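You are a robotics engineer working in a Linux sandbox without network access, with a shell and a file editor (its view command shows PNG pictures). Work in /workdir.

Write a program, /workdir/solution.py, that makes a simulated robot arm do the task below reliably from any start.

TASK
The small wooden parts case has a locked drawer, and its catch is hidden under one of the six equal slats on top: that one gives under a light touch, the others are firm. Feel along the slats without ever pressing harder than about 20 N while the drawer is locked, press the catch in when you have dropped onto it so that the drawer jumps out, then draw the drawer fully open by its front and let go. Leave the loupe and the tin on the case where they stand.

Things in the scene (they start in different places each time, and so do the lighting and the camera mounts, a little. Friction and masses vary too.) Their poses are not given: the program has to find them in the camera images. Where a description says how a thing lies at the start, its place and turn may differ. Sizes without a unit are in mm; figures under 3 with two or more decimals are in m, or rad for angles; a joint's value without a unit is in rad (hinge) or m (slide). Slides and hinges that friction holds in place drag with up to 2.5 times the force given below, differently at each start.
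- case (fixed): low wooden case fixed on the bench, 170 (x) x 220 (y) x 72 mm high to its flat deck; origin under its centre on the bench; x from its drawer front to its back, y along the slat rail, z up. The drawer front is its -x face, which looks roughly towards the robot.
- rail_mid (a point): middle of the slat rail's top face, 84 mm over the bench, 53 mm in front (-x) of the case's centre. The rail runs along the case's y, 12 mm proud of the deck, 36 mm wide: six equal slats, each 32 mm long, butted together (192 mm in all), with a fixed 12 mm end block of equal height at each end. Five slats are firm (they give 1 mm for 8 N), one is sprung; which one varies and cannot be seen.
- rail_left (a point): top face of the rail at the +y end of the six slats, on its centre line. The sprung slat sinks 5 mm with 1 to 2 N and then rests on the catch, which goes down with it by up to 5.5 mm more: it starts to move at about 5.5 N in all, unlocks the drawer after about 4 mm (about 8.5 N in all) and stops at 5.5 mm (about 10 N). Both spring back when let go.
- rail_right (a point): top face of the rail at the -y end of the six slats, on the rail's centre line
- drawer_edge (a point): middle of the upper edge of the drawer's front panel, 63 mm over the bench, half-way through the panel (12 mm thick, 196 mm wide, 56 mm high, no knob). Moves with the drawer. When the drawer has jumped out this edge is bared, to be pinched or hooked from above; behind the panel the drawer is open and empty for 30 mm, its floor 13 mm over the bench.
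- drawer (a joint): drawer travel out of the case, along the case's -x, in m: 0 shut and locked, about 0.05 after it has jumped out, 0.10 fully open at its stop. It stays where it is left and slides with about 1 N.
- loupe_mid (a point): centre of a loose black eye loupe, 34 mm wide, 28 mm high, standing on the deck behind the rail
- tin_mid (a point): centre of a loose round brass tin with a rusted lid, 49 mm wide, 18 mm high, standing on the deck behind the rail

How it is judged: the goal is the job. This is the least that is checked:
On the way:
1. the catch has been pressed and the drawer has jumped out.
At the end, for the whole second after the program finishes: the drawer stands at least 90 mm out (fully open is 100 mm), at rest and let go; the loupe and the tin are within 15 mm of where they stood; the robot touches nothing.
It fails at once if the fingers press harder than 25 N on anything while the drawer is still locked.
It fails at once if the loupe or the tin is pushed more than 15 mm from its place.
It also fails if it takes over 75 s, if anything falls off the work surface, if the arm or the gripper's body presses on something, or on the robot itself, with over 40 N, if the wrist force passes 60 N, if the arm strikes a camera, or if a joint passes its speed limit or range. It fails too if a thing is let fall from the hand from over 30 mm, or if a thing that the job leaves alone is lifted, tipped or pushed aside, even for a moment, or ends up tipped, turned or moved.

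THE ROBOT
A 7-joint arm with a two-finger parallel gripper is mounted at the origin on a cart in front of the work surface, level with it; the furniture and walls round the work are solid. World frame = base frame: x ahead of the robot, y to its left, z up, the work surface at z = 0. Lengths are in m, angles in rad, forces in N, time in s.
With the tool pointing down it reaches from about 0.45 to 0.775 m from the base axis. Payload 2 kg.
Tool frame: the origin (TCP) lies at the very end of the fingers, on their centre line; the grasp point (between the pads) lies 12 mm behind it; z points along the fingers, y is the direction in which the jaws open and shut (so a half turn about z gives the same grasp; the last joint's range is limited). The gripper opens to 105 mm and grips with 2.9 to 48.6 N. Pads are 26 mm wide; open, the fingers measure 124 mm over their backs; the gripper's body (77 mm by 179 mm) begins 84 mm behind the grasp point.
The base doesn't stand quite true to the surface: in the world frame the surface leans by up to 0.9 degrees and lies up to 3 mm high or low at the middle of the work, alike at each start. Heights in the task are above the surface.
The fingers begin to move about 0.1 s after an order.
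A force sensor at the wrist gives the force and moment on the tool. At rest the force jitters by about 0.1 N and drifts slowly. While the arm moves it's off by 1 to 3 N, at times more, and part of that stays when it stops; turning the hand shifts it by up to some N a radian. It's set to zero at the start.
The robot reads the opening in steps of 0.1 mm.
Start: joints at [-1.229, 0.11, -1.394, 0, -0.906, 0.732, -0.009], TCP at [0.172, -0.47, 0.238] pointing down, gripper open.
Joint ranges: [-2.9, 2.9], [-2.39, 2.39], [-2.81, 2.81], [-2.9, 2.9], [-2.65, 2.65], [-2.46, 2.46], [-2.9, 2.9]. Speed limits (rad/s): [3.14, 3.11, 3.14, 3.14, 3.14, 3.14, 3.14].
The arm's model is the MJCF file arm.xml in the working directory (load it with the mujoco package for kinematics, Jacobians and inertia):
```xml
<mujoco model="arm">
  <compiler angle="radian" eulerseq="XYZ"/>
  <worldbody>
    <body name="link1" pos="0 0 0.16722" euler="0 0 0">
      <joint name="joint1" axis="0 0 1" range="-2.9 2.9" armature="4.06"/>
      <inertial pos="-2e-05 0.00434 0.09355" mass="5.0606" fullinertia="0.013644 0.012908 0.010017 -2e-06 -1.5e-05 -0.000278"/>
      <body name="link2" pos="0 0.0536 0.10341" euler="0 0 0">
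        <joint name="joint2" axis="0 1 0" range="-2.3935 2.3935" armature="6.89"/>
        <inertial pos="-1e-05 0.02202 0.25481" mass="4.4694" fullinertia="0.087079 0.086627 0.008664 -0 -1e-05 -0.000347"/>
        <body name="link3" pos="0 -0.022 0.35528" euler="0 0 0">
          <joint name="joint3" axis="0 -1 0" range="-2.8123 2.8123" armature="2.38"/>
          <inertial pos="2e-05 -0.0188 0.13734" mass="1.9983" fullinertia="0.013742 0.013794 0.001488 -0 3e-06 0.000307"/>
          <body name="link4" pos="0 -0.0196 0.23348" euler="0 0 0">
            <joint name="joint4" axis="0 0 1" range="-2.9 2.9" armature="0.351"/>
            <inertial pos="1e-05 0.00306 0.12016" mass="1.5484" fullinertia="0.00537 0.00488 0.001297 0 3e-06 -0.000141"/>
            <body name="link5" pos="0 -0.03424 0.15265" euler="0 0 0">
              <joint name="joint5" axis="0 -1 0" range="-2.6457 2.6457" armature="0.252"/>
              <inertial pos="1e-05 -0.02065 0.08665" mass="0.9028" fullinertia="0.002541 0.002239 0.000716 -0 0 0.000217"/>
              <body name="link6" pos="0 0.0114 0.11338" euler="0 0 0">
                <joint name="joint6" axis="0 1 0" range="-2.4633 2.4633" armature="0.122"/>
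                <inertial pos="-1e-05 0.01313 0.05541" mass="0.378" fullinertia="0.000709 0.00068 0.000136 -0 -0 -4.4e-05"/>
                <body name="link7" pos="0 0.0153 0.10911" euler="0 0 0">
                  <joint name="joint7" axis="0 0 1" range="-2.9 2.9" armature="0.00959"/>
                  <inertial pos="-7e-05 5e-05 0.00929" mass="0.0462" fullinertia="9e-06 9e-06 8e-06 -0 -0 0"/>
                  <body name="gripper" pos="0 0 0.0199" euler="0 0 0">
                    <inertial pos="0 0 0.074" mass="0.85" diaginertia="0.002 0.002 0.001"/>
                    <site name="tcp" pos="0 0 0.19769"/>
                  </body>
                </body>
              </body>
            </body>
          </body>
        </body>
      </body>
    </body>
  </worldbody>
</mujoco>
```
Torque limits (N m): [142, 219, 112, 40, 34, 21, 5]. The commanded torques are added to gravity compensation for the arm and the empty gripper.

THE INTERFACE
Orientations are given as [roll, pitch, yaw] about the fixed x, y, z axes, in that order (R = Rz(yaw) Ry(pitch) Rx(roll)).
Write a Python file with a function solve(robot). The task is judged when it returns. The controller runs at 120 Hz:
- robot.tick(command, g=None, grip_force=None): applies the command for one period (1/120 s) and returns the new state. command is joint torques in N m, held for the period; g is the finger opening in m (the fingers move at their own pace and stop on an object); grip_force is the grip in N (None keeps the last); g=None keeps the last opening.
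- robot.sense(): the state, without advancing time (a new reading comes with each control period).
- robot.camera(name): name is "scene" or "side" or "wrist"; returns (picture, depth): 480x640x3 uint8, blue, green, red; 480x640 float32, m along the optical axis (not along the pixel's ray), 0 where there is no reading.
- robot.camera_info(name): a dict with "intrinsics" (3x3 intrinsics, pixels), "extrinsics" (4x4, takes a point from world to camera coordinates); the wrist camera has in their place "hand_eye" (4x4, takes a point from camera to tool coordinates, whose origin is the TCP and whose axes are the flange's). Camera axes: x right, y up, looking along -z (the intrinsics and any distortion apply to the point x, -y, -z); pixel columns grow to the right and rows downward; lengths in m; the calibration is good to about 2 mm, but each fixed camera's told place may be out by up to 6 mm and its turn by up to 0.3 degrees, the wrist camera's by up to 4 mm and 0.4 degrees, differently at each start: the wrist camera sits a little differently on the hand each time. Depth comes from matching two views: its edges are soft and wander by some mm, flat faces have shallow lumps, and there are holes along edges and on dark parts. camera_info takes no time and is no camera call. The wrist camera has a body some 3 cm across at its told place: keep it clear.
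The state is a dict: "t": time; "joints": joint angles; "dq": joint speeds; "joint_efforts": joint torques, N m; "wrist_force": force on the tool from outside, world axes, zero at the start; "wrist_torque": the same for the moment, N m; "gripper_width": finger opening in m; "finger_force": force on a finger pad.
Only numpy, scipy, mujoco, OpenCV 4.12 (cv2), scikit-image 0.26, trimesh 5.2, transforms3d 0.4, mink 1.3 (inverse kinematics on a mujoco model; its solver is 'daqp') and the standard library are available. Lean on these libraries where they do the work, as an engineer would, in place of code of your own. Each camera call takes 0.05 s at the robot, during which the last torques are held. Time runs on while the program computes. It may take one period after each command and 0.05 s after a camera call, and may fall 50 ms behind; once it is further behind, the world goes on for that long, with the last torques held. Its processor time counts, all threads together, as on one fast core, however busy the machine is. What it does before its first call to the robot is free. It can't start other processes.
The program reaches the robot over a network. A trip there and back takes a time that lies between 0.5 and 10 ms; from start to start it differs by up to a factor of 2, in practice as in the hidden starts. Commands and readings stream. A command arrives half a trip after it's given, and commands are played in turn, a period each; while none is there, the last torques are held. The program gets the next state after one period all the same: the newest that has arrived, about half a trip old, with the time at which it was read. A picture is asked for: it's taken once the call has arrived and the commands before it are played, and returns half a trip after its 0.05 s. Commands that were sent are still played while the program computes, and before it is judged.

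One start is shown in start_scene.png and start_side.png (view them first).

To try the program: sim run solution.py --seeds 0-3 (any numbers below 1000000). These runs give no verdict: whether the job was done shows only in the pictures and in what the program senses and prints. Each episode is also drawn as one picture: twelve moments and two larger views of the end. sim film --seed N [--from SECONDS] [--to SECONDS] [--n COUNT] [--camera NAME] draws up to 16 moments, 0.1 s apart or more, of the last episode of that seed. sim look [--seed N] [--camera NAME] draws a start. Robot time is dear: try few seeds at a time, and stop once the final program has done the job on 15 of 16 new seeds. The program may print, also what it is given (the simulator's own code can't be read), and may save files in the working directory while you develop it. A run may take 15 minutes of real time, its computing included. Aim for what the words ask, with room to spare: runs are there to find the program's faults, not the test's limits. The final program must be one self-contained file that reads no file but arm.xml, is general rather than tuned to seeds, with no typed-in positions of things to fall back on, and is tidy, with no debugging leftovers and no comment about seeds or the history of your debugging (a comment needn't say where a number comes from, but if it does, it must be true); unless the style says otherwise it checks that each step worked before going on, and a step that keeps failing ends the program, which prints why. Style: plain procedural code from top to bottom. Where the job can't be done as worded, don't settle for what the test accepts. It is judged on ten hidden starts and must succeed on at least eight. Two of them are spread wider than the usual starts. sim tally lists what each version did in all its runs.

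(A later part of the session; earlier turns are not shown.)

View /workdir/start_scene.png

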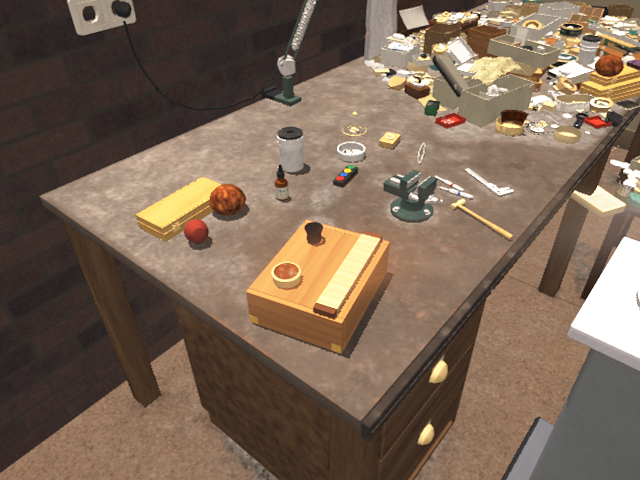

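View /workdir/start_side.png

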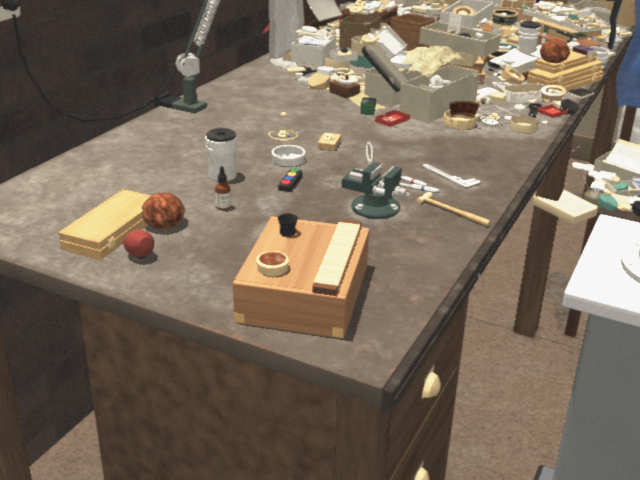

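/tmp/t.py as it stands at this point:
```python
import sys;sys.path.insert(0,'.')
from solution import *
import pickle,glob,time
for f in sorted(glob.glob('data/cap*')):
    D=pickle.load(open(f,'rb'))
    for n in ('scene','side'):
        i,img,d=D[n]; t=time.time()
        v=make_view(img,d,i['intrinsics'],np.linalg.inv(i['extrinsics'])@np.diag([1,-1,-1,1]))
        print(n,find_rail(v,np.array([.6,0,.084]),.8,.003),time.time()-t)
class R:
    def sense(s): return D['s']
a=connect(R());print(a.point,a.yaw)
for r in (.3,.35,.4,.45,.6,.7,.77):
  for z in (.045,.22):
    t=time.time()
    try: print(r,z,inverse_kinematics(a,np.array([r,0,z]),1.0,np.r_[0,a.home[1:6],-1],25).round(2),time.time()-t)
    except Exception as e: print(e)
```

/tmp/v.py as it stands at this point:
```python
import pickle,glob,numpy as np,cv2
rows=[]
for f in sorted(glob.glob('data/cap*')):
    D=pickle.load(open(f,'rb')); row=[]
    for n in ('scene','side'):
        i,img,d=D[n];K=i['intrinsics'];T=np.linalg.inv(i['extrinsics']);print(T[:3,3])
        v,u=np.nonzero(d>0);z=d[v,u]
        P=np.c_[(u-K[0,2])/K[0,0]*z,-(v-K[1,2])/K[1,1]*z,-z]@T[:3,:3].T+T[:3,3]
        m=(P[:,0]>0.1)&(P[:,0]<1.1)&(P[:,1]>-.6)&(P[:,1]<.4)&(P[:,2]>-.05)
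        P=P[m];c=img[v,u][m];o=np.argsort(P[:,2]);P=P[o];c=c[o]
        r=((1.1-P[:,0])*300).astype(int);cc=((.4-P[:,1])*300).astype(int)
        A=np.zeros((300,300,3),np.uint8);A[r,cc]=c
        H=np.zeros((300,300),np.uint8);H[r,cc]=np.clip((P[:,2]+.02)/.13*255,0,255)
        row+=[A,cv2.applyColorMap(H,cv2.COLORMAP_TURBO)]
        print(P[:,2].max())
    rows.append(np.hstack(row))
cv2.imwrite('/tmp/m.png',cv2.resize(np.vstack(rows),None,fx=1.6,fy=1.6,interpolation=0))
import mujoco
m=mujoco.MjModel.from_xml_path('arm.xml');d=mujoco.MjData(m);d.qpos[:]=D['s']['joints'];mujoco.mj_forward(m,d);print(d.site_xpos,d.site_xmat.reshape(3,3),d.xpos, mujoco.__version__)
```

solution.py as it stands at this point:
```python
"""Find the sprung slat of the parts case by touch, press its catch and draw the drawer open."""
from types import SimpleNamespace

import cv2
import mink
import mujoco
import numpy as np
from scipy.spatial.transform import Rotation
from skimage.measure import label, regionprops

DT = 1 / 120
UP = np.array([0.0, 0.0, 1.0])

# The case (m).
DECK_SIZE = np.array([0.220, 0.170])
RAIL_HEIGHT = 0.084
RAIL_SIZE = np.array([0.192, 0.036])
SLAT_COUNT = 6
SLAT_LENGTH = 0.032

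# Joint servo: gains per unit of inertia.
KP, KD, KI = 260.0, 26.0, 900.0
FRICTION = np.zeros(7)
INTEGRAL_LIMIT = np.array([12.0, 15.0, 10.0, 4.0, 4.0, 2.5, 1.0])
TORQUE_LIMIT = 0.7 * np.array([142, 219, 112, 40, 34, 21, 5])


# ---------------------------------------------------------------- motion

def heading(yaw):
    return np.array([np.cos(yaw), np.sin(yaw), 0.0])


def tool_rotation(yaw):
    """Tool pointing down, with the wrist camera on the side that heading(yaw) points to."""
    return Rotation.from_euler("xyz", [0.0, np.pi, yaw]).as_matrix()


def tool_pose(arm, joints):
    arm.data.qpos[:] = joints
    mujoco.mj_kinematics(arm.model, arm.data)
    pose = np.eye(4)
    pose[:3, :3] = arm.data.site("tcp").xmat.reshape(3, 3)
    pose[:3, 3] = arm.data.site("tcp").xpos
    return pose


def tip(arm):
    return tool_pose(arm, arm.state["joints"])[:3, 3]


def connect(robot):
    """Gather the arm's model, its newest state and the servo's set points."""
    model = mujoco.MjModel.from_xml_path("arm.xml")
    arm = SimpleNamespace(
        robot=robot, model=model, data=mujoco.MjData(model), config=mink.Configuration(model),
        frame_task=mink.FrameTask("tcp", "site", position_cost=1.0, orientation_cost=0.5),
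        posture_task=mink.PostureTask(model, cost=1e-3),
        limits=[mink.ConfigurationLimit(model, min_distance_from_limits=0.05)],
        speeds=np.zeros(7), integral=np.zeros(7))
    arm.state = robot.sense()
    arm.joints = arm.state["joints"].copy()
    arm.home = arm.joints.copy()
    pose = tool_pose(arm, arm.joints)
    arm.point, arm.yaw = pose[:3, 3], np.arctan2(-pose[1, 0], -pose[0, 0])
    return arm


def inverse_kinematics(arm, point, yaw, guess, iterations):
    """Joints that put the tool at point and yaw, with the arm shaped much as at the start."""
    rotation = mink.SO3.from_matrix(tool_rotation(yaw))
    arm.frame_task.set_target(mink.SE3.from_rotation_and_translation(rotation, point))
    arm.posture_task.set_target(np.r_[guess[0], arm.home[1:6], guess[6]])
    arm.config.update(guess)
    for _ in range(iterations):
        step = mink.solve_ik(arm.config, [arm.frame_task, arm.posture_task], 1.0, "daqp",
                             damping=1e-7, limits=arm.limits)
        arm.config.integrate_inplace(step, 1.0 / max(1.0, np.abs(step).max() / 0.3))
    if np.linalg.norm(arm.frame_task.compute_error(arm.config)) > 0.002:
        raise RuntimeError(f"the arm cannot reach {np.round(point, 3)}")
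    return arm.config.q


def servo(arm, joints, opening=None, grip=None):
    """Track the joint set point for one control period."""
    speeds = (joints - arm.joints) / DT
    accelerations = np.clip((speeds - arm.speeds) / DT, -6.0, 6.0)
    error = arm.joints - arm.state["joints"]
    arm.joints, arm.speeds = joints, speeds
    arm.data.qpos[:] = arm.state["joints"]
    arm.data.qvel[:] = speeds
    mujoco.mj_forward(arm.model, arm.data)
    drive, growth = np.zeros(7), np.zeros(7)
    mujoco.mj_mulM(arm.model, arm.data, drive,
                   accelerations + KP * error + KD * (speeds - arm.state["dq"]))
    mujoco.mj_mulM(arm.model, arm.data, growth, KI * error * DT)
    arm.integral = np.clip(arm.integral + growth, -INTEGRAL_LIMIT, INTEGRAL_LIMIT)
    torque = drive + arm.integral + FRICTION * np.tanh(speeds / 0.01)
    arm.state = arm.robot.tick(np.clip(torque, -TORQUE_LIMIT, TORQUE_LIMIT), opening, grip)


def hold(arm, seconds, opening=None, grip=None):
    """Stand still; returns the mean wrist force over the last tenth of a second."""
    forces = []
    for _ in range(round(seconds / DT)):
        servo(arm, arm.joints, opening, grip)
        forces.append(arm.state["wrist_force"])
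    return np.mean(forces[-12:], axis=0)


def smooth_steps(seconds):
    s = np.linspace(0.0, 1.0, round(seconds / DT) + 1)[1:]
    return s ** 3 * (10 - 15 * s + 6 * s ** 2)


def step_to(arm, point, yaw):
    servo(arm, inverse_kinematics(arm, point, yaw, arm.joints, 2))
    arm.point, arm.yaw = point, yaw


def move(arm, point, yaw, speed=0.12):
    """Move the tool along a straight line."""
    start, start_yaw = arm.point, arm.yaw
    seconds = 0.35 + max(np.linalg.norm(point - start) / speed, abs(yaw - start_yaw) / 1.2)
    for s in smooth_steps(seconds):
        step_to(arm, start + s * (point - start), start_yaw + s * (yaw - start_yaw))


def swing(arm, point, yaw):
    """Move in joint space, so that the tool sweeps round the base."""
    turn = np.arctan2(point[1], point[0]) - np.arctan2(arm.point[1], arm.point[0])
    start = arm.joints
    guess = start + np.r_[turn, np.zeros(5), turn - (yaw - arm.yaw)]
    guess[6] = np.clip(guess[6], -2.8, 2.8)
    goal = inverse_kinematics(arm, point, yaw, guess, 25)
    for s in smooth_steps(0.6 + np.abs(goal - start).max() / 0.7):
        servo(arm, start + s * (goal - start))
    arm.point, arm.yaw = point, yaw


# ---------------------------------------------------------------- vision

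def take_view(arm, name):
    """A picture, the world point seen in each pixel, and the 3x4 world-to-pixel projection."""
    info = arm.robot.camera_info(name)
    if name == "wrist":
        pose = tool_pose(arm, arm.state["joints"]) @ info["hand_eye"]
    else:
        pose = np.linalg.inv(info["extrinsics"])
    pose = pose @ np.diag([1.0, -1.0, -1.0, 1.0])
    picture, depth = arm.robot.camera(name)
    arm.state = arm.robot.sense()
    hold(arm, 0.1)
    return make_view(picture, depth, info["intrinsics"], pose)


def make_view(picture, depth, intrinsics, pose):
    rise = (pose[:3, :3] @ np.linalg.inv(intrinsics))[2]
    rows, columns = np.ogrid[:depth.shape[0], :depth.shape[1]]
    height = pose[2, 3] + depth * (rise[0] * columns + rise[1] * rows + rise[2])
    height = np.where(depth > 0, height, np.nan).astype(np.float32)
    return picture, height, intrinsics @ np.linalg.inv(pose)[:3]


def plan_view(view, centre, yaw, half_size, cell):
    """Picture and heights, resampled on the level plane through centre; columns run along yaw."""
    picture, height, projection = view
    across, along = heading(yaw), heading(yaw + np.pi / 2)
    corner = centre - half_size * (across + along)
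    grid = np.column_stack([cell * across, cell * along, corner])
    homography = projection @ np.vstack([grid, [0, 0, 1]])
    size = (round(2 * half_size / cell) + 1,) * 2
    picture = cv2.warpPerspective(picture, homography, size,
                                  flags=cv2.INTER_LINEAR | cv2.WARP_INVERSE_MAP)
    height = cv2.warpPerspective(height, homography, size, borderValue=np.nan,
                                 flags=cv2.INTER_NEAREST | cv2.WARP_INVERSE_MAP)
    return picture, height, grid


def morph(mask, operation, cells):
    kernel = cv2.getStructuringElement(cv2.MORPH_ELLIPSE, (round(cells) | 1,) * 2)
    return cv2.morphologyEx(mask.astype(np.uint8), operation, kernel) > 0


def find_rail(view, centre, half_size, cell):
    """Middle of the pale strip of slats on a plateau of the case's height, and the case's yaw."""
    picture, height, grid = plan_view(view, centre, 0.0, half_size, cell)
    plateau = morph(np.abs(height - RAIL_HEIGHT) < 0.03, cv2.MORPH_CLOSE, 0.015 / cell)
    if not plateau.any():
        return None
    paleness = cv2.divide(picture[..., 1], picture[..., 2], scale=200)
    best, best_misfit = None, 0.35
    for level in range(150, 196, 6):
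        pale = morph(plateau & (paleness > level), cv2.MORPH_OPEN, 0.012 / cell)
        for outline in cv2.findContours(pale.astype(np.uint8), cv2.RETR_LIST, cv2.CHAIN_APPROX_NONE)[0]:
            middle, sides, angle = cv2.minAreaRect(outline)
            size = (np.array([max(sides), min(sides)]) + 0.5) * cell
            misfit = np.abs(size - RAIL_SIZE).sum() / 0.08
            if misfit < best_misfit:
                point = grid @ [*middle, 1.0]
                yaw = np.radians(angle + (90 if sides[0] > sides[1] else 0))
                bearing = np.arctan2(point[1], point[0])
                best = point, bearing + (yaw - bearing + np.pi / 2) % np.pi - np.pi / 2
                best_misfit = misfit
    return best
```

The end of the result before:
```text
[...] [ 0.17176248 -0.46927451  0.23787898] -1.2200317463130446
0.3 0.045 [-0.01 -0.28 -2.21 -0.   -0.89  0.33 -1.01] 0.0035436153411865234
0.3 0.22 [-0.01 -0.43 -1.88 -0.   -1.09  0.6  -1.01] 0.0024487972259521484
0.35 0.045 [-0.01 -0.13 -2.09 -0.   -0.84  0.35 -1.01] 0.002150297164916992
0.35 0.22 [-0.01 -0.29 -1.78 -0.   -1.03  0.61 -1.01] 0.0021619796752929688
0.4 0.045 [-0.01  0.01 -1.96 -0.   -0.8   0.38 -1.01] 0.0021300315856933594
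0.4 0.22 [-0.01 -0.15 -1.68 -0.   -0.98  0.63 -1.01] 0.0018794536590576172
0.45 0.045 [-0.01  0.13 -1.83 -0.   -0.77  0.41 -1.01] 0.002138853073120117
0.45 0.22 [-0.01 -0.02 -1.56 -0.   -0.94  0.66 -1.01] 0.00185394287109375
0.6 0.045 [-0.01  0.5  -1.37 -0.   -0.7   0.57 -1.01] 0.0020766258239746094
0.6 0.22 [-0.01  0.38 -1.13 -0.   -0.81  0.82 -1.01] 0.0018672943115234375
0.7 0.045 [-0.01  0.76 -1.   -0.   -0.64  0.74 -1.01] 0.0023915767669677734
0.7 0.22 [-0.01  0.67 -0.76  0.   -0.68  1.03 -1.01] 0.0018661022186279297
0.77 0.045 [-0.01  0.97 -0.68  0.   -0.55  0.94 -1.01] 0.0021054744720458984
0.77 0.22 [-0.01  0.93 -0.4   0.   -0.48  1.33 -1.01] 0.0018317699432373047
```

```bash
cd /workdir; cat > logtail.py <<'E'

import pickle as _pk, time as _tm
_solve=solve; _servo=servo; _tv=take_view; _L=[]; _V=[]
def servo(arm,*a,**k):
    _servo(arm,*a,**k); s=arm.state
    _L.append(np.r_[s['t'],arm.joints,s['joints'],s['dq'],arm.robot.u,s['wrist_force'],s['gripper_width'],s['finger_force'],arm.point])
def take_view(arm,n):
    v=_tv(arm,n); _V.append((n,v)); return v
class _W:
    def __init__(s,r): s.r=r; s.u=np.zeros(7)
    def __getattr__(s,n): return getattr(s.r,n)
    def tick(s,u,*a): s.u=u; return s.r.tick(u,*a)
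def solve(robot):
    try: _solve(_W(robot))
    finally:
        n='data/log_%d.pkl'%int(abs(robot.camera_info('scene')['extrinsics'][0][3])*1e6)
        robot.tick(np.zeros(7))
        _pk.dump((np.array(_L),_V),open(n,'wb')); print(n)
E
cat solution.py - logtail.py > exp.py <<'E'
def solve(robot):
    arm=connect(robot)
    p,yaw=find_rail(take_view(arm,'scene'),np.array([.6,0,.084]),.8,.003); print(p,yaw)
    for o in (-np.pi/2,np.pi/2,0):
        swing(arm,p+.13*UP,yaw+o); hold(arm,.6)
        print(tip(arm)-arm.point,find_rail(take_view(arm,'wrist'),p,.15,.001))
    hold(arm,1.5,0.0,10); take_view(arm,'wrist')
    move(arm,p+.03*UP,yaw);hold(arm,.5);take_view(arm,'side');take_view(arm,'scene')
    for k in range(180): step_to(arm,arm.point-UP*.008*DT,yaw)
    hold(arm,.5)
E
sim run exp.py --seeds 1
```

```text
seed 1: ran (20.47 s)
  peaks (forces smoothed over 0.04 s; joint_speed as a share of its limit): {'wrist_N': 0.66, 'joint_speed': 0.37}
  printed:
    [0.48723314 0.32241483 0.084     ] 0.7727406247894923
    [-4.48847762e-04  5.22979322e-04  1.37604625e-05] None
    [ 1.15485380e-04 -2.92370902e-04  2.74011931e-05] None
    [ 9.85738245e-05 -2.96000057e-04  1.05251172e-05] None
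    data/log_634573.pkl
seed 1 drawn, picture: /workdir/pics/film_3_1.png
1 run
```

```bash
cd /workdir; cat > /tmp/p.py <<'E'
import pickle,sys,numpy as np,cv2
L,V=pickle.load(open(sys.argv[1],'rb'))
I=[v[0] for n,v in V[1:]];H=[cv2.applyColorMap(np.clip(np.nan_to_num(v[1]+.02)/.14*255,0,255).astype(np.uint8),cv2.COLORMAP_TURBO) for n,v in V[1:]]
A=[x for p in zip(I,H) for x in p]
while len(A)%4:A.append(A[0]*0)
cv2.imwrite('/tmp/m.png',cv2.resize(np.vstack([np.hstack(A[i:i+4]) for i in range(0,len(A),4)]),None,fx=.78,fy=.78))
import matplotlib;matplotlib.use('Agg');import matplotlib.pyplot as P
f,a=P.subplots(7,3,figsize=(19,13))
for j in range(7):
    a[j,0].plot(L[:,0],1e3*(L[:,1+j]-L[:,8+j]));a[j,1].plot(L[:,0],L[:,22+j]);a[j,2].plot(L[:,15+j],L[:,22+j],'.',ms=2)
P.tight_layout();P.savefig('/tmp/p.png')
E
python /tmp/p.py data/log_634573.pkl
```

View /tmp/m.png

View /tmp/p.png

```text
Traceback (most recent call last):
  File "/tmp/p.py", line 7, in <module>
    import matplotlib;matplotlib.use('Agg');import matplotlib.pyplot as P
    ^^^^^^^^^^^^^^^^^
ModuleNotFoundError: No module named 'matplotlib'
```

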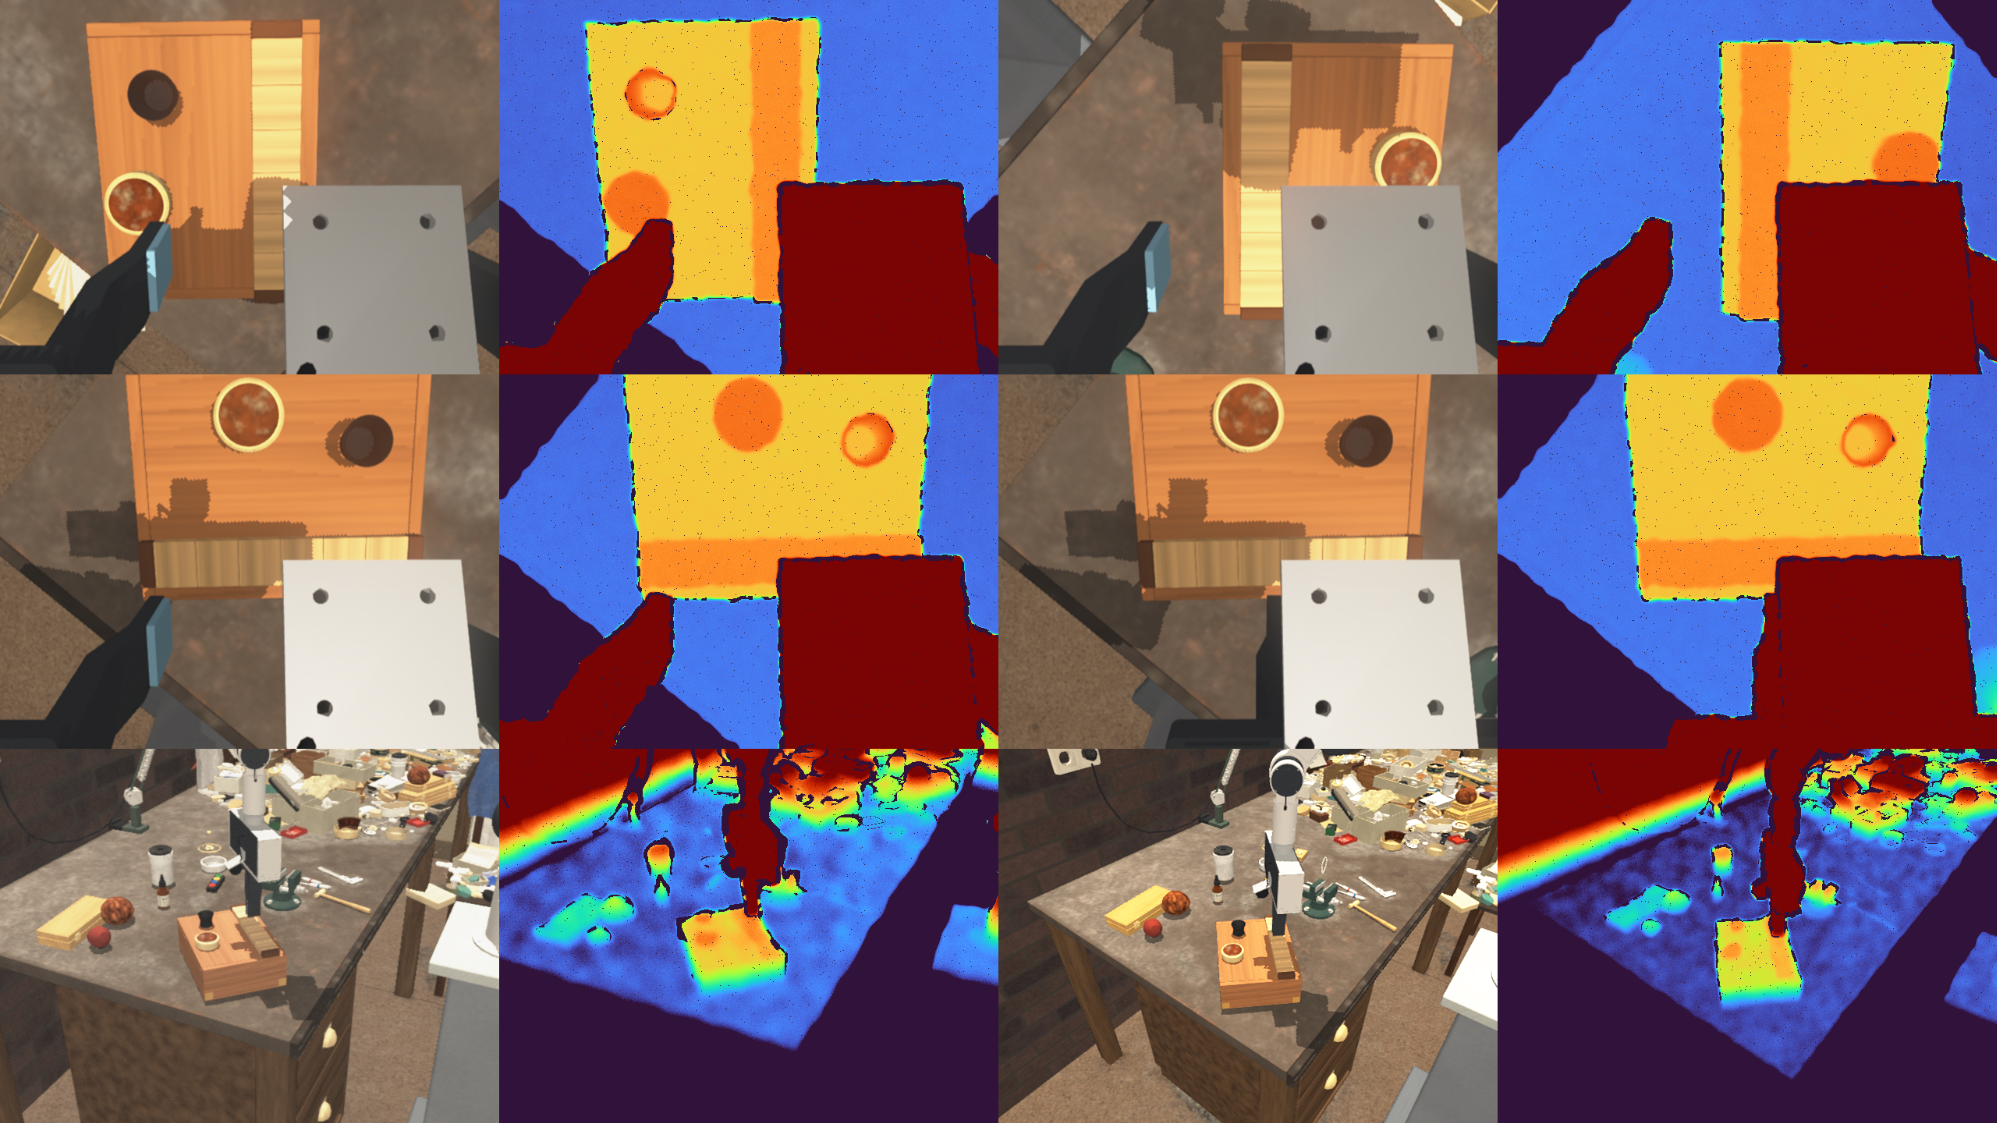

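```text
The path /tmp/p.png does not exist. Please provide a valid path.
```

```bash
cd /workdir; sed -i '/^import matplotlib/,$d' /tmp/p.py; cat > /tmp/pl.py <<'E'
import numpy as np,cv2
def pl(x,y,t='',w=640,h=180):
    I=np.full((h,w,3),255,np.uint8);X=(x-x.min())/np.ptp(x)*(w-10)+5;f=lambda y:h-5-(y-lo)/(hi-lo+1e-12)*(h-25);lo,hi=y.min(),y.max()
    if lo<0<hi:cv2.line(I,(0,int(f(0))),(w,int(f(0))),(200,200,200))
    for a,b in zip(X,f(y)):cv2.circle(I,(int(a),int(b)),1,(200,0,0),-1)
    cv2.putText(I,f'{t} x[{x.min():.3g},{x.max():.3g}] y[{lo:.3g},{hi:.3g}]',(5,13),0,.5,(0,0,200));cv2.rectangle(I,(0,0),(w-1,h-1),0);return I
E
cat > /tmp/j.py <<'E'
import pickle,sys;from pl import *
L,V=pickle.load(open(sys.argv[1],'rb'))
cv2.imwrite('/tmp/p.png',np.vstack([np.hstack([pl(L[:,0],1e3*(L[:,1+j]-L[:,8+j]),'err'),pl(L[:,0],L[:,22+j],'u'),pl(L[:,15+j],L[:,22+j],'u/dq')]) for j in range(7)]))
print(np.unique(np.round(np.diff(L[:,0])*120),return_counts=True))
cv2.imwrite('/tmp/m.png',np.hstack([cv2.applyColorMap(np.clip((v[0][...,1]/(v[0][...,2]+1.)-.5)*510,0,255).astype(np.uint8),cv2.COLORMAP_TURBO) for n,v in V[:3]]))
p=V[2][1][0];print(p[150,340],p[300,340],p[120,420],p[200,420],p[65,340],p[402,340])
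E
python /tmp/j.py data/log_634573.pkl
```

View /tmp/m.png

View /tmp/p.png

```text
(array([1., 7., 8.]), array([2249,    4,    2]))
[ 86 134 177] [160 240 247] [ 59 102 162] [ 93 168 243] [46 66 97] [ 59  93 149]
```

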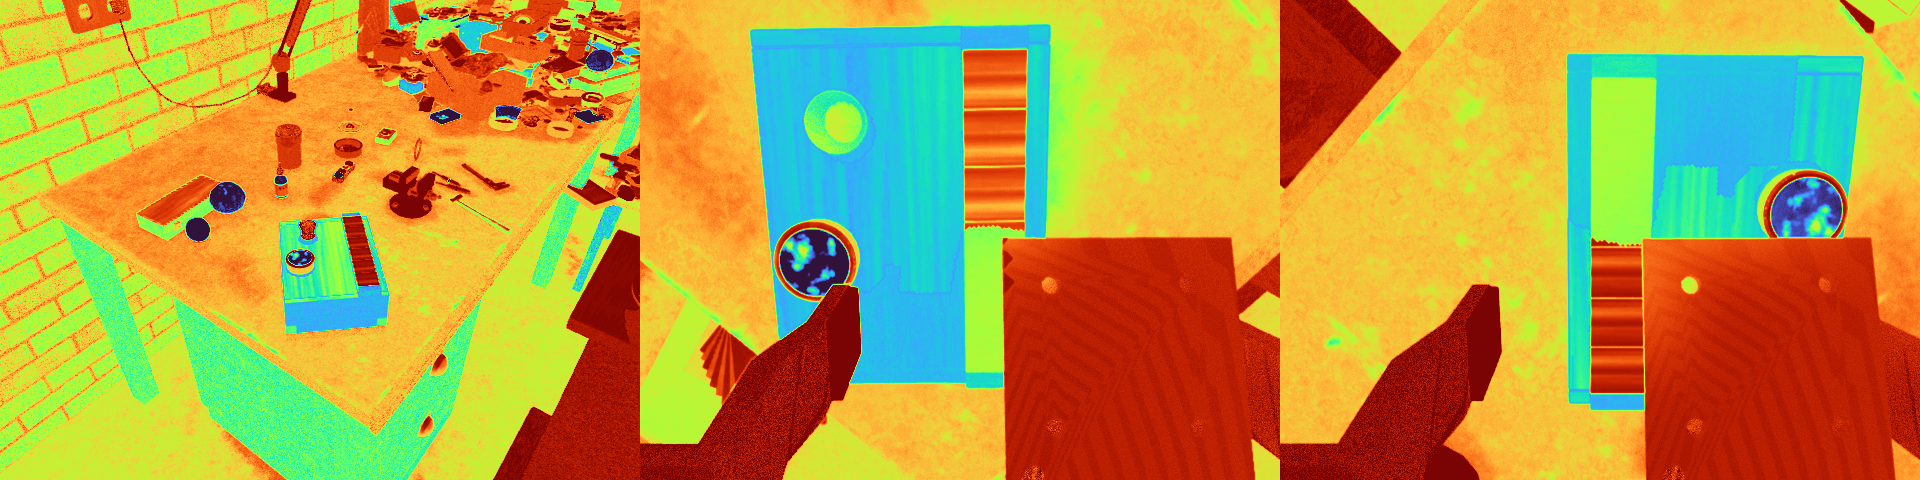

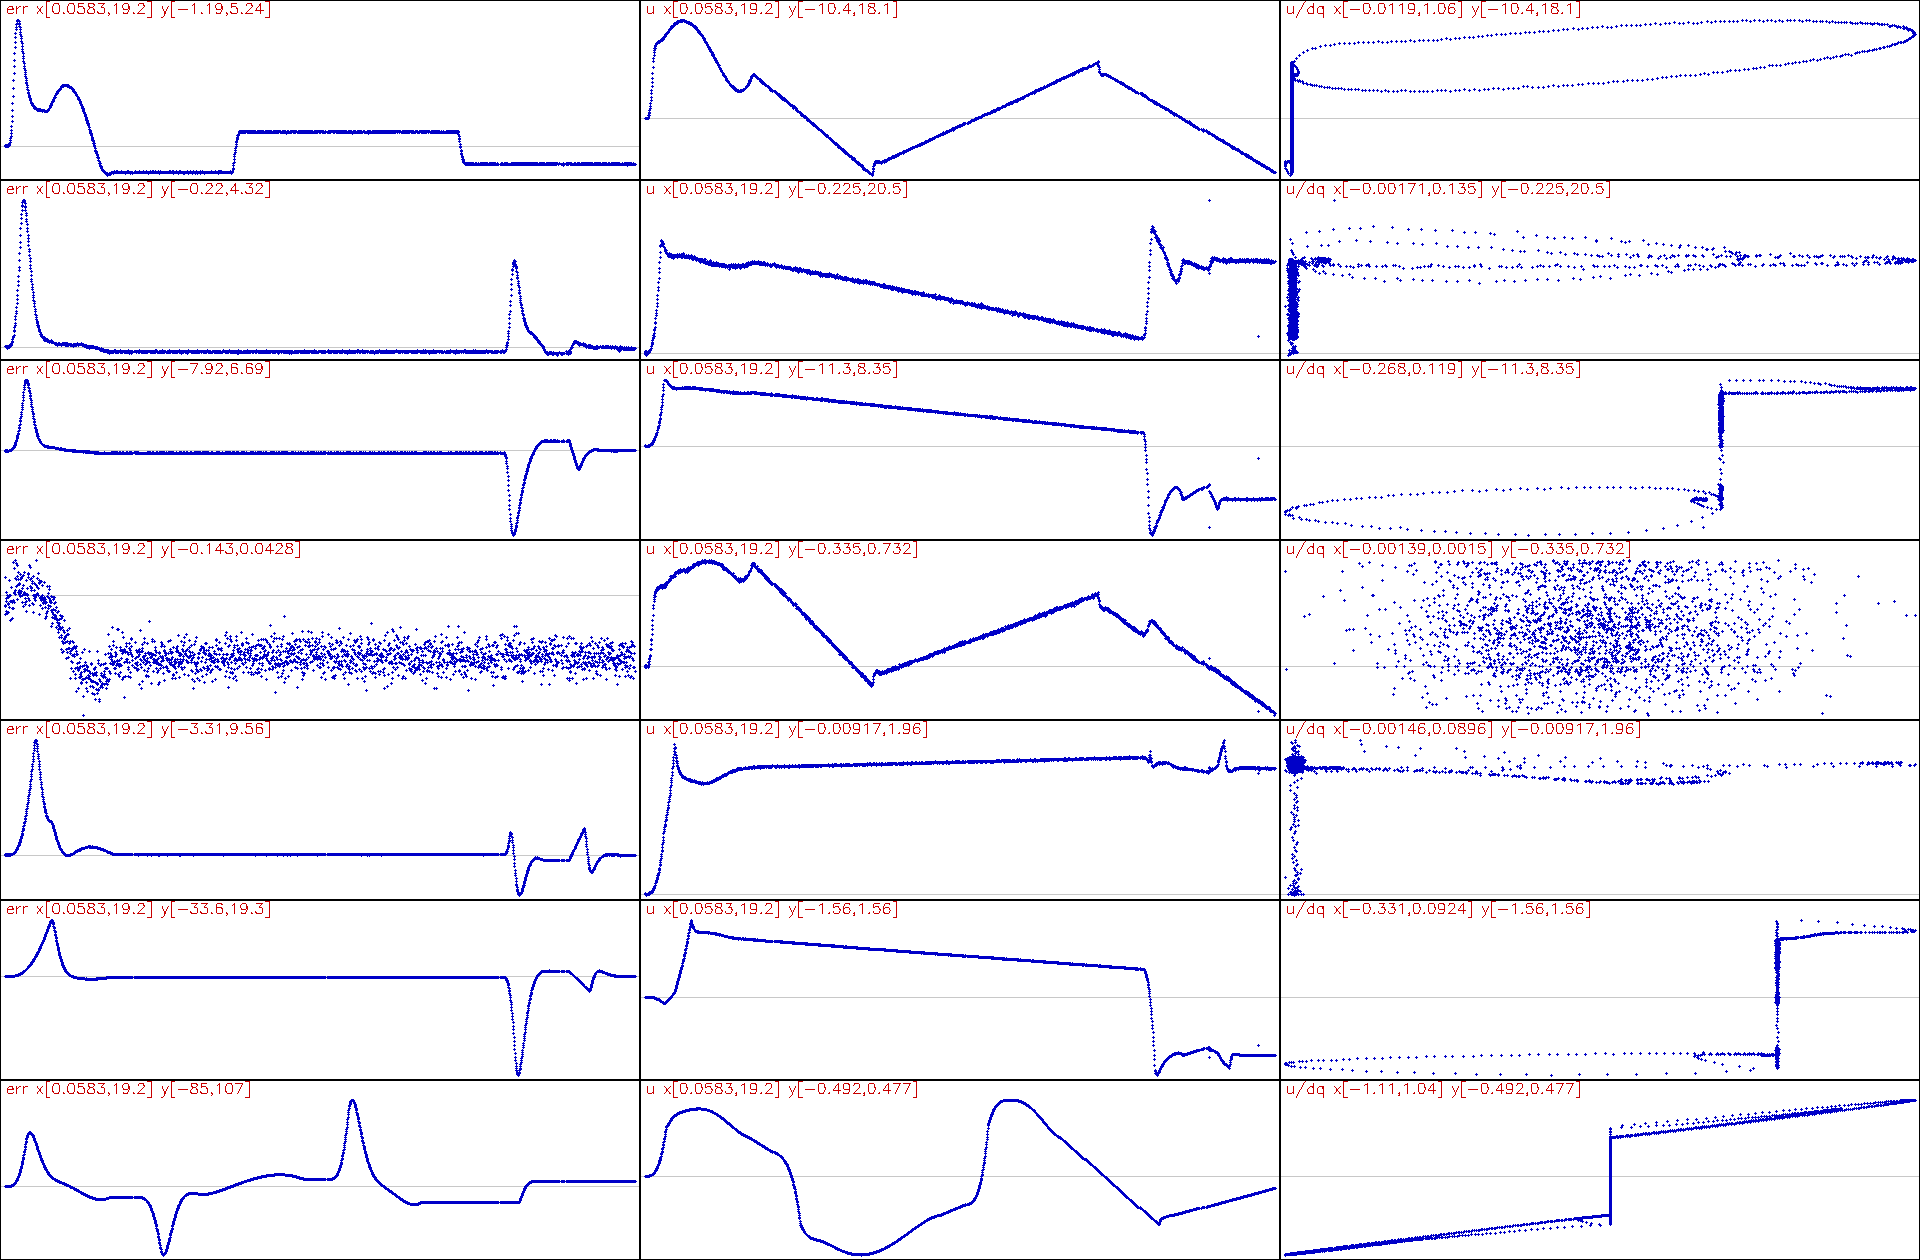

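```bash
cd /workdir; cat > solution.py <<'E'
"""Find the sprung slat of the parts case by touch, press its catch and draw the drawer open."""
from types import SimpleNamespace

import cv2
import mink
import mujoco
import numpy as np
from scipy.ndimage import gaussian_filter1d
from scipy.spatial.transform import Rotation

DT = 1 / 120
UP = np.array([0.0, 0.0, 1.0])

# The case (m).
RAIL_HEIGHT = 0.084
RAIL_PROUD = 0.012
RAIL_WIDTH = 0.036
SLAT_COUNT = 6
SLAT_LENGTH = 0.032
RAIL_LENGTH = SLAT_COUNT * SLAT_LENGTH
PANEL_BELOW_RAIL = 0.021
PANEL_BEFORE_RAIL = 0.026     # with the drawer shut
PANEL_THICKNESS = 0.012
JUMP_TRAVEL = 0.050
FULL_TRAVEL = 0.100

# Looking, feeling and pulling (m, m/s, N).
COARSE_CELL = 0.003
FINE_CELL = 0.0005
VIEW_HEIGHT = 0.13
VIEW_SHIFT = 0.035            # along the tool's y, where the hand does not block the camera
HOVER = 0.013
TOUCH_SPEED = 0.010
TOUCH_FORCE = 4.5
PRESS_FORCE = 13.0
SPRUNG_DROP = 0.0028
PINCH_OPENING = 0.034
PINCH_DEPTH = 0.016
GRIP_FORCE = 10.0
STOP_FORCE = 8.0
OPEN_ENOUGH = 0.095

# Joint servo: gains per unit of inertia, torques in N m.
KP, KD, KI = 400.0, 32.0, 1200.0
FRICTION = np.array([7.5, 10.5, 5.6, 1.0, 1.35, 1.0, 0.22])
INTEGRAL_LIMIT = np.array([6.0, 9.0, 6.0, 2.0, 2.0, 1.5, 0.4])
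TORQUE_LIMIT = 0.5 * np.array([142, 219, 112, 40, 34, 21, 5])


# ---------------------------------------------------------------- motion

def heading(yaw):
    return np.array([np.cos(yaw), np.sin(yaw), 0.0])


def tool_pose(arm):
    """The measured pose of the tool."""
    arm.data.qpos[:] = arm.state["joints"]
    mujoco.mj_kinematics(arm.model, arm.data)
    pose = np.eye(4)
    pose[:3, :3] = arm.data.site("tcp").xmat.reshape(3, 3)
    pose[:3, 3] = arm.data.site("tcp").xpos
    return pose


def connect(robot):
    """Gather the arm's model, its newest state and the servo's set points.

    The tool always points down. At a given yaw the wrist camera is on the side that
    heading(yaw) points to, and the jaws open across that direction.
    """
    model = mujoco.MjModel.from_xml_path("arm.xml")
    arm = SimpleNamespace(
        robot=robot, model=model, data=mujoco.MjData(model), config=mink.Configuration(model),
        frame_task=mink.FrameTask("tcp", "site", position_cost=1.0, orientation_cost=0.5),
        posture_task=mink.PostureTask(model, cost=1e-3 * np.array([0, 1, 1, 1, 1, 1, 0])),
        quiet_wrist_task=mink.DampingTask(model, cost=1e-2 * np.array([0, 0, 0, 0, 0, 1, 0])),
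        limits=[mink.ConfigurationLimit(model, min_distance_from_limits=0.08)],
        speeds=np.zeros(7), integral=np.zeros(7))
    arm.state = robot.sense()
    arm.joints = arm.state["joints"].copy()
    arm.posture_task.set_target(arm.joints)
    pose = tool_pose(arm)
    arm.point, arm.yaw = pose[:3, 3], np.arctan2(-pose[1, 0], -pose[0, 0])
    return arm


def inverse_kinematics(arm, point, yaw, guess, side_task, iterations):
    rotation = mink.SO3.from_matrix(Rotation.from_euler("xyz", [0.0, np.pi, yaw]).as_matrix())
    arm.frame_task.set_target(mink.SE3.from_rotation_and_translation(rotation, point))
    arm.config.update(guess)
    for _ in range(iterations):
        step = mink.solve_ik(arm.config, [arm.frame_task, side_task], 1.0, "daqp",
                             damping=1e-7, limits=arm.limits)
        arm.config.integrate_inplace(step, 1.0 / max(1.0, np.abs(step).max() / 0.3))
    if np.linalg.norm(arm.frame_task.compute_error(arm.config)) > 0.002:
        raise RuntimeError(f"the arm cannot reach {np.round(point, 3)}")
    return arm.config.q


def servo(arm, joints, opening=None):
    """Track the joint set point for one period: computed torque plus friction compensation."""
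    speeds = (joints - arm.joints) / DT
    accelerations = np.clip((speeds - arm.speeds) / DT, -6.0, 6.0)
    error = arm.joints - arm.state["joints"]
    arm.joints, arm.speeds = joints, speeds
    arm.data.qpos[:] = arm.state["joints"]
    mujoco.mj_forward(arm.model, arm.data)
    drive, growth = np.zeros(7), np.zeros(7)
    mujoco.mj_mulM(arm.model, arm.data, drive,
                   accelerations + KP * error + KD * (speeds - arm.state["dq"]))
    mujoco.mj_mulM(arm.model, arm.data, growth, KI * error * DT)
    # The integral leaks so that it does not wind up against a sticking joint.
    arm.integral = np.clip((1 - DT) * arm.integral + growth, -INTEGRAL_LIMIT, INTEGRAL_LIMIT)
    torque = drive + arm.integral + FRICTION * np.tanh((speeds + 2.0 * error) / 0.004)
    arm.state = arm.robot.tick(np.clip(torque, -TORQUE_LIMIT, TORQUE_LIMIT), opening, GRIP_FORCE)


def hold(arm, seconds, opening=None):
    """Stand still; returns the mean wrist force over the last tenth of a second."""
    forces = []
    for _ in range(round(seconds / DT)):
        servo(arm, arm.joints, opening)
        forces.append(arm.state["wrist_force"])
    return np.mean(forces[-12:], axis=0)


def set_fingers(arm, opening):
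    """Order an opening, wait until the fingers stand still and return the opening reached."""
    hold(arm, 0.25, opening)
    for _ in range(30):
        width = arm.state["gripper_width"]
        hold(arm, 0.1)
        if abs(arm.state["gripper_width"] - width) < 0.0003:
            break
    return arm.state["gripper_width"]


def smooth_steps(seconds):
    s = np.linspace(0.0, 1.0, round(seconds / DT) + 1)[1:]
    return s ** 3 * (10 - 15 * s + 6 * s ** 2)


def swing(arm, point, yaw):
    """Move in joint space, so that the tool sweeps round the base."""
    turn = np.arctan2(point[1], point[0]) - np.arctan2(arm.point[1], arm.point[0])
    start = arm.joints
    guess = np.clip(start + np.r_[turn, np.zeros(5), turn - (yaw - arm.yaw)], -2.8, 2.8)
    goal = inverse_kinematics(arm, point, yaw, guess, arm.posture_task, 25)
    distance = np.abs(goal - start)
    for s in smooth_steps(0.6 + max(distance[:6].max() / 0.8, distance[6] / 1.6)):
        servo(arm, start + s * (goal - start))
    arm.point, arm.yaw = point, yaw


def step_to(arm, point):
    servo(arm, inverse_kinematics(arm, point, arm.yaw, arm.joints, arm.quiet_wrist_task, 2))
    arm.point = point


def move(arm, point):
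    """Move the tool along a straight line."""
    start = arm.point
    for s in smooth_steps(0.35 + np.linalg.norm(point - start) / 0.12):
        step_to(arm, start + s * (point - start))


def advance(arm, direction, distance, speed, force_limit, free_force):
    """Creep along direction; returns True as soon as the opposing force reaches force_limit."""
    for _ in range(round(distance / (speed * DT))):
        step_to(arm, arm.point + speed * DT * direction)
        if (free_force - arm.state["wrist_force"]) @ direction > force_limit:
            return True
    return False


# ---------------------------------------------------------------- vision

def take_view(arm, name):
    """A picture, the height seen in each pixel (0 in holes) and the world-to-pixel projection."""
    hold(arm, 0.3)
    info = arm.robot.camera_info(name)
    if name == "wrist":
        pose = tool_pose(arm) @ info["hand_eye"]
    else:
        pose = np.linalg.inv(info["extrinsics"])
    pose = pose @ np.diag([1.0, -1.0, -1.0, 1.0])
    picture, depth = arm.robot.camera(name)
    rise = (pose[:3, :3] @ np.linalg.inv(info["intrinsics"]))[2]
    rows, columns = np.ogrid[:depth.shape[0], :depth.shape[1]]
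    height = pose[2, 3] + depth * (rise[0] * columns + rise[1] * rows + rise[2])
    height = np.where(depth > 0, height, 0.0).astype(np.float32)
    hold(arm, 0.05)
    return picture, height, info["intrinsics"] @ np.linalg.inv(pose)[:3]


def look_down_on(arm, point, yaw):
    swing(arm, point + VIEW_HEIGHT * UP - VIEW_SHIFT * heading(yaw + np.pi / 2), yaw)
    return take_view(arm, "wrist")


def plan_view(view, centre, yaw, half_x, half_y, cell):
    """Picture and heights resampled on the level plane through centre, and the cell-to-world map.

    Columns count along heading(yaw) and rows to the left of it.
    """
    picture, height, projection = view
    x_axis, y_axis = heading(yaw), heading(yaw + np.pi / 2)
    corner = centre - half_x * x_axis - half_y * y_axis
    grid = np.column_stack([cell * x_axis, cell * y_axis, corner])
    homography = projection @ np.vstack([grid, [0, 0, 1]])
    size = (round(2 * half_x / cell) + 1, round(2 * half_y / cell) + 1)
    flags = cv2.INTER_LINEAR | cv2.WARP_INVERSE_MAP
    return (cv2.warpPerspective(picture, homography, size, flags=flags),
            cv2.warpPerspective(height, homography, size, flags=flags), grid)


def morph(mask, operation):
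    kernel = cv2.getStructuringElement(cv2.MORPH_ELLIPSE, (5, 5))
    return cv2.morphologyEx(mask.astype(np.uint8), operation, kernel)


def spot_rail(view):
    """Rough middle of the rail and yaw of the case from a fixed camera, or None.

    The rail is a pale strip of the right size with a darker deck behind it.
    """
    picture, height, grid = plan_view(view, RAIL_HEIGHT * UP, 0.0, 0.96, 0.96, COARSE_CELL)
    plateau = morph(np.abs(height - RAIL_HEIGHT) < 0.035, cv2.MORPH_CLOSE) > 0
    paleness = picture[..., 1] / (picture[..., 2] + 1.0)
    deck_x, deck_y = np.mgrid[0.025:0.09:0.005, -0.08:0.08:0.005].reshape(2, -1, 1) / COARSE_CELL
    best, best_misfit = None, 0.035
    for level in np.arange(0.62, 0.98, 0.03):
        pale = morph(plateau & (paleness > level), cv2.MORPH_OPEN)
        deck = plateau & (pale == 0)
        for outline in cv2.findContours(pale, cv2.RETR_LIST, cv2.CHAIN_APPROX_SIMPLE)[0]:
            middle, sides, angle = cv2.minAreaRect(outline)
            misfit = (abs(max(sides) * COARSE_CELL - RAIL_LENGTH)
                      + abs(min(sides) * COARSE_CELL - RAIL_WIDTH))
            if misfit >= best_misfit:
                continue
            point = grid @ [*middle, 1.0]
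            bearing = np.arctan2(point[1], point[0])
            yaw = np.radians(angle + (90 if sides[0] > sides[1] else 0))
            yaw = bearing + (yaw - bearing + np.pi / 2) % np.pi - np.pi / 2
            cells = middle + (deck_x * heading(yaw) + deck_y * heading(yaw + np.pi / 2))[:, :2]
            columns, rows = np.clip(cells.round().astype(int), 0, len(deck) - 1).T
            if deck[rows, columns].mean() > 0.6:
                best, best_misfit = (point, yaw), misfit
    return best


def find_band(profile, width):
    """Offset from the profile's middle of the raised band of this width, and its lesser step."""
    cells = round(width / FINE_CELL)
    blur = 0.002 / FINE_CELL
    steps = gaussian_filter1d(profile.astype(float), blur, order=1) * blur * np.sqrt(2 * np.pi)
    rises, falls = steps[:-cells].clip(0), (-steps[cells:]).clip(0)
    first = np.argmax(rises * falls)
    offset = (first + cells / 2 - (len(profile) - 1) / 2) * FINE_CELL
    return offset, min(rises[first], falls[first])


def measure_rail(view, rail, yaw):
    """Refine the rail's middle and the case's yaw in a wrist view, or return None.

    The sides of the rail show in depth; the ends of the slats show against the dark end blocks.
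    """
    half_length = 0.085
    for _ in range(3):
        top = np.median(plan_view(view, rail, yaw, 0.01, half_length, FINE_CELL)[1])
        rail = np.array([rail[0], rail[1], top])
        height = plan_view(view, rail, yaw, 0.045, half_length, FINE_CELL)[1]
        height = height.clip(top - RAIL_PROUD, top + 0.003)
        (right, right_step), (left, left_step) = (
            find_band(np.median(half, axis=0), RAIL_WIDTH) for half in np.array_split(height, 2))
        rail = rail + (left + right) / 2 * heading(yaw)
        yaw += np.arctan2(right - left, half_length)
        picture = plan_view(view, rail, yaw, 0.01, RAIL_LENGTH / 2 + 0.025, FINE_CELL)[0]
        along, contrast = find_band(np.log1p(np.median(picture[..., 1], axis=1)), RAIL_LENGTH)
        rail = rail + along * heading(yaw + np.pi / 2)
    if min(left_step, right_step) < RAIL_PROUD / 3 or contrast < 0.2:
        return None
    return rail, yaw


def panel_edge(rail, yaw, travel):
    return rail - (PANEL_BEFORE_RAIL + travel) * heading(yaw) - PANEL_BELOW_RAIL * UP


def measure_travel(view, rail, yaw):
    """How far the drawer stands out in a wrist view; 0 if its front panel is not bared."""
    middle_travel = 0.065
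    centre = panel_edge(rail, yaw, middle_travel)
    height = plan_view(view, centre, yaw, 0.055, 0.07, FINE_CELL)[1]
    below_hand = np.ma.masked_greater(height, rail[2] + 0.02)
    profile = np.ma.median(below_hand, axis=0).filled(0.0)
    raised = np.flatnonzero(profile > centre[2] - 0.01)
    if len(raised) == 0:
        return 0.0
    # The panel is the foremost raised thing; whatever lies in the drawer is left out.
    profile[raised[0] + round(2.5 * PANEL_THICKNESS / FINE_CELL):] = 0.0
    offset, step = find_band(profile.clip(centre[2] - 0.02), PANEL_THICKNESS)
    return middle_travel - offset if step > 0.005 else 0.0


# ---------------------------------------------------------------- the job

def locate_case(arm):
    """Find the case with a fixed camera and measure it from two opposite wrist views.

    The wrist camera's sideways mounting error cancels in the mean of the two.
    """
    for name in ("scene", "side", "scene"):
        rough = spot_rail(take_view(arm, name))
        hold(arm, 0.1)
        if rough is None:
            continue
        rail, yaw = rough
        quarter = np.copysign(np.pi / 2, np.arctan2(rail[1], rail[0]) - yaw)
        first = measure_rail(look_down_on(arm, rail, yaw - quarter), rail, yaw)
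        if first is None:
            continue
        rail, yaw = first
        second = measure_rail(look_down_on(arm, rail, yaw + quarter), rail, yaw)
        if second is None or np.linalg.norm(second[0] - rail) > 0.02:
            continue
        rail, yaw = (rail + second[0]) / 2, (yaw + second[1]) / 2
        return SimpleNamespace(rail=rail, yaw=yaw, pinch_yaw=yaw + quarter,
                               seen_at_pinch_yaw=second)
    raise RuntimeError("the cameras do not show the case's slat rail")


def touch_slat(arm, slat, force):
    """Press on a slat with the given force and lift off again; returns the height reached."""
    move(arm, np.array([slat[0], slat[1], arm.point[2]]))
    free_force = hold(arm, 0.2)
    reach = arm.point[2] - slat[2] + 0.02
    touched = advance(arm, -UP, reach, TOUCH_SPEED, force, free_force)
    height = tool_pose(arm)[2, 3]
    move(arm, np.array([slat[0], slat[1], max(height, slat[2]) + HOVER]))
    if not touched:
        raise RuntimeError("the fingers met nothing where the rail was seen")
    return height


def feel_for_sprung_slat(arm, case):
    """Touch the slats in turn until one lies lower than its neighbour; None if none does."""
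    offsets = (np.arange(SLAT_COUNT) - (SLAT_COUNT - 1) / 2) * SLAT_LENGTH
    slats = case.rail + np.outer(offsets, heading(case.yaw + np.pi / 2))
    swing(arm, slats[0] + 0.07 * UP, case.yaw)
    if set_fingers(arm, 0.0) > 0.003:
        raise RuntimeError("the fingers do not shut")
    move(arm, slats[0] + HOVER * UP)
    previous = touch_slat(arm, slats[0], TOUCH_FORCE)
    for index in range(1, SLAT_COUNT):
        height = touch_slat(arm, slats[index], TOUCH_FORCE)
        if abs(height - previous) > SPRUNG_DROP:
            sprung = index if height < previous else index - 1
            print(f"slat {sprung + 1} gives by {1000 * abs(height - previous):.1f} mm")
            return slats[sprung]
        previous = height
    return None


def look_at_drawer(arm, case, expected_travel):
    """Rise clear of the case and measure how far the drawer stands out."""
    move(arm, np.array([arm.point[0], arm.point[1], case.rail[2] + 0.06]))
    view = look_down_on(arm, panel_edge(case.rail, case.yaw, expected_travel), case.pinch_yaw)
    travel = measure_travel(view, *case.seen_at_pinch_yaw)
    print(f"the drawer stands {1000 * travel:.0f} mm out")
    return travel


def unlock_drawer(arm):
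    """Find and press the catch; returns the case and the travel the drawer has jumped to."""
    for _ in range(2):
        case = locate_case(arm)
        hold(arm, DT, opening=0.0)
        slat = feel_for_sprung_slat(arm, case)
        if slat is not None:
            touch_slat(arm, slat, PRESS_FORCE)
        hold(arm, DT, opening=WIDE_OPEN)
        travel = look_at_drawer(arm, case, JUMP_TRAVEL)
        if travel > 0:
            return case, travel
    raise RuntimeError("no slat gives" if slat is None else "the drawer does not jump out")


def pull_drawer(arm, case, travel):
    """Pinch the front panel from above, draw it to its stop and let go."""
    edge = panel_edge(case.rail, case.yaw, travel)
    outward = -heading(case.yaw)
    hold(arm, DT, opening=PINCH_OPENING)
    swing(arm, edge + 0.045 * UP, case.pinch_yaw)
    set_fingers(arm, PINCH_OPENING)
    move(arm, edge + HOVER * UP)
    if advance(arm, -UP, HOVER + PINCH_DEPTH, 2 * TOUCH_SPEED, STOP_FORCE, hold(arm, 0.2)):
        print("the fingers met something on the way down to the drawer's front")
        return
    free_force = hold(arm, 0.2)
    if abs(set_fingers(arm, 0.0) - PANEL_THICKNESS) < 0.004:
        clear_run = FULL_TRAVEL - travel - 0.008
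        advance(arm, outward, clear_run, 2.5 * TOUCH_SPEED, 2 * STOP_FORCE, free_force)
        advance(arm, outward, 0.016, TOUCH_SPEED, STOP_FORCE, free_force)
    else:
        print("the fingers did not close on the drawer's front")
    set_fingers(arm, PINCH_OPENING)


def open_drawer(arm, case, travel):
    for _ in range(3):
        if travel < 0.03:
            raise RuntimeError("the drawer's front is not bared enough to pinch")
        pull_drawer(arm, case, travel)
        move(arm, arm.point + 0.05 * UP)
        hold(arm, DT, opening=WIDE_OPEN)
        travel = look_at_drawer(arm, case, FULL_TRAVEL)
        if travel >= OPEN_ENOUGH:
            return
    raise RuntimeError("the drawer does not come fully open")


def solve(robot):
    arm = connect(robot)
    try:
        case, travel = unlock_drawer(arm)
        open_drawer(arm, case, travel)
        print("done: the drawer is open and let go")
    except RuntimeError as reason:
        print(f"stopped: {reason}")
    hold(arm, 0.3)
E
sed -i 's/^PINCH_OPENING = 0.034/WIDE_OPEN = 0.105\nPINCH_OPENING = 0.034/' solution.py
cat >> logtail.py <<'E'
def _wrap(n):
    f=globals()[n]
    def g(*a):
        r=f(*a); print('  ',n,r); return r
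    globals()[n]=g
np.set_printoptions(precision=4,suppress=True)
for _n in ('spot_rail','measure_rail','touch_slat'): _wrap(_n)
E
cat > /tmp/t.py <<'E'
import sys;sys.path.insert(0,'.')
from solution import *
import pickle,time
L,V=pickle.load(open('data/log_634573.pkl','rb'))
t=time.process_time();r=spot_rail(V[0][1]);print(r,time.process_time()-t)
for k in (1,2):
    t=time.process_time();print(measure_rail(V[k][1],*r),time.process_time()-t,measure_travel(V[k][1],*r))
print(L[::60,29:32].round(1))
E
python /tmp/t.py
```

```text
(array([0.48825256, 0.32189154, 0.084     ]), np.float64(0.7665324633933812)) 0.03751989
None 0.008085479999999978 0.0
None 0.006485549999999951 0.0
[[ 0.2 -0.   0.1]
 [ 0.4  0.8  1.4]
 [-2.1 -1.2  1.1]
 [-0.4  0.1  0.2]
 [-1.1  1.1  0.4]
 [ 0.5  2.4 -1.7]
 [ 0.2  0.1 -0.4]
 [ 0.6  0.2  0. ]
 [ 0.4  0.5  0.1]
 [ 0.5  0.4 -0.1]
 [ 0.6  0.4  0.2]
 [ 0.3  1.8 -0.1]
 [ 0.6  2.4 -0. ]
 [-0.3  2.6 -0.7]
 [-1.8  4.   0.7]
 [-2.   2.1 -0.8]
 [-1.6  2.2  0.4]
 [-1.9  2.1 -0.3]
 [-1.9  1.7  0.1]
 [-1.9  1.9  0.1]
 [-2.   1.8  0.4]
 [-2.2  1.8  0.2]
 [-1.3  1.9  0. ]
 [-1.5  1.3 -0.4]
 [-0.2  2.7 -0.5]
 [-0.2  2.4  0.3]
 [-0.2  2.7  0.4]
 [-0.6  2.2  0.2]
 [-0.1  2.3 -0.2]
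 [-0.3  2.3  0.2]
 [-0.4  2.5  0.1]
 [ 0.2  2.5 -2. ]
 [-0.   2.7 -0.1]
 [-0.   2.1  0. ]
 [-0.2  2.1 -0.3]
 [ 0.2  2.2  0.3]
 [ 0.1  1.9  0.6]
 [-0.2  2.1 -0.1]]
```

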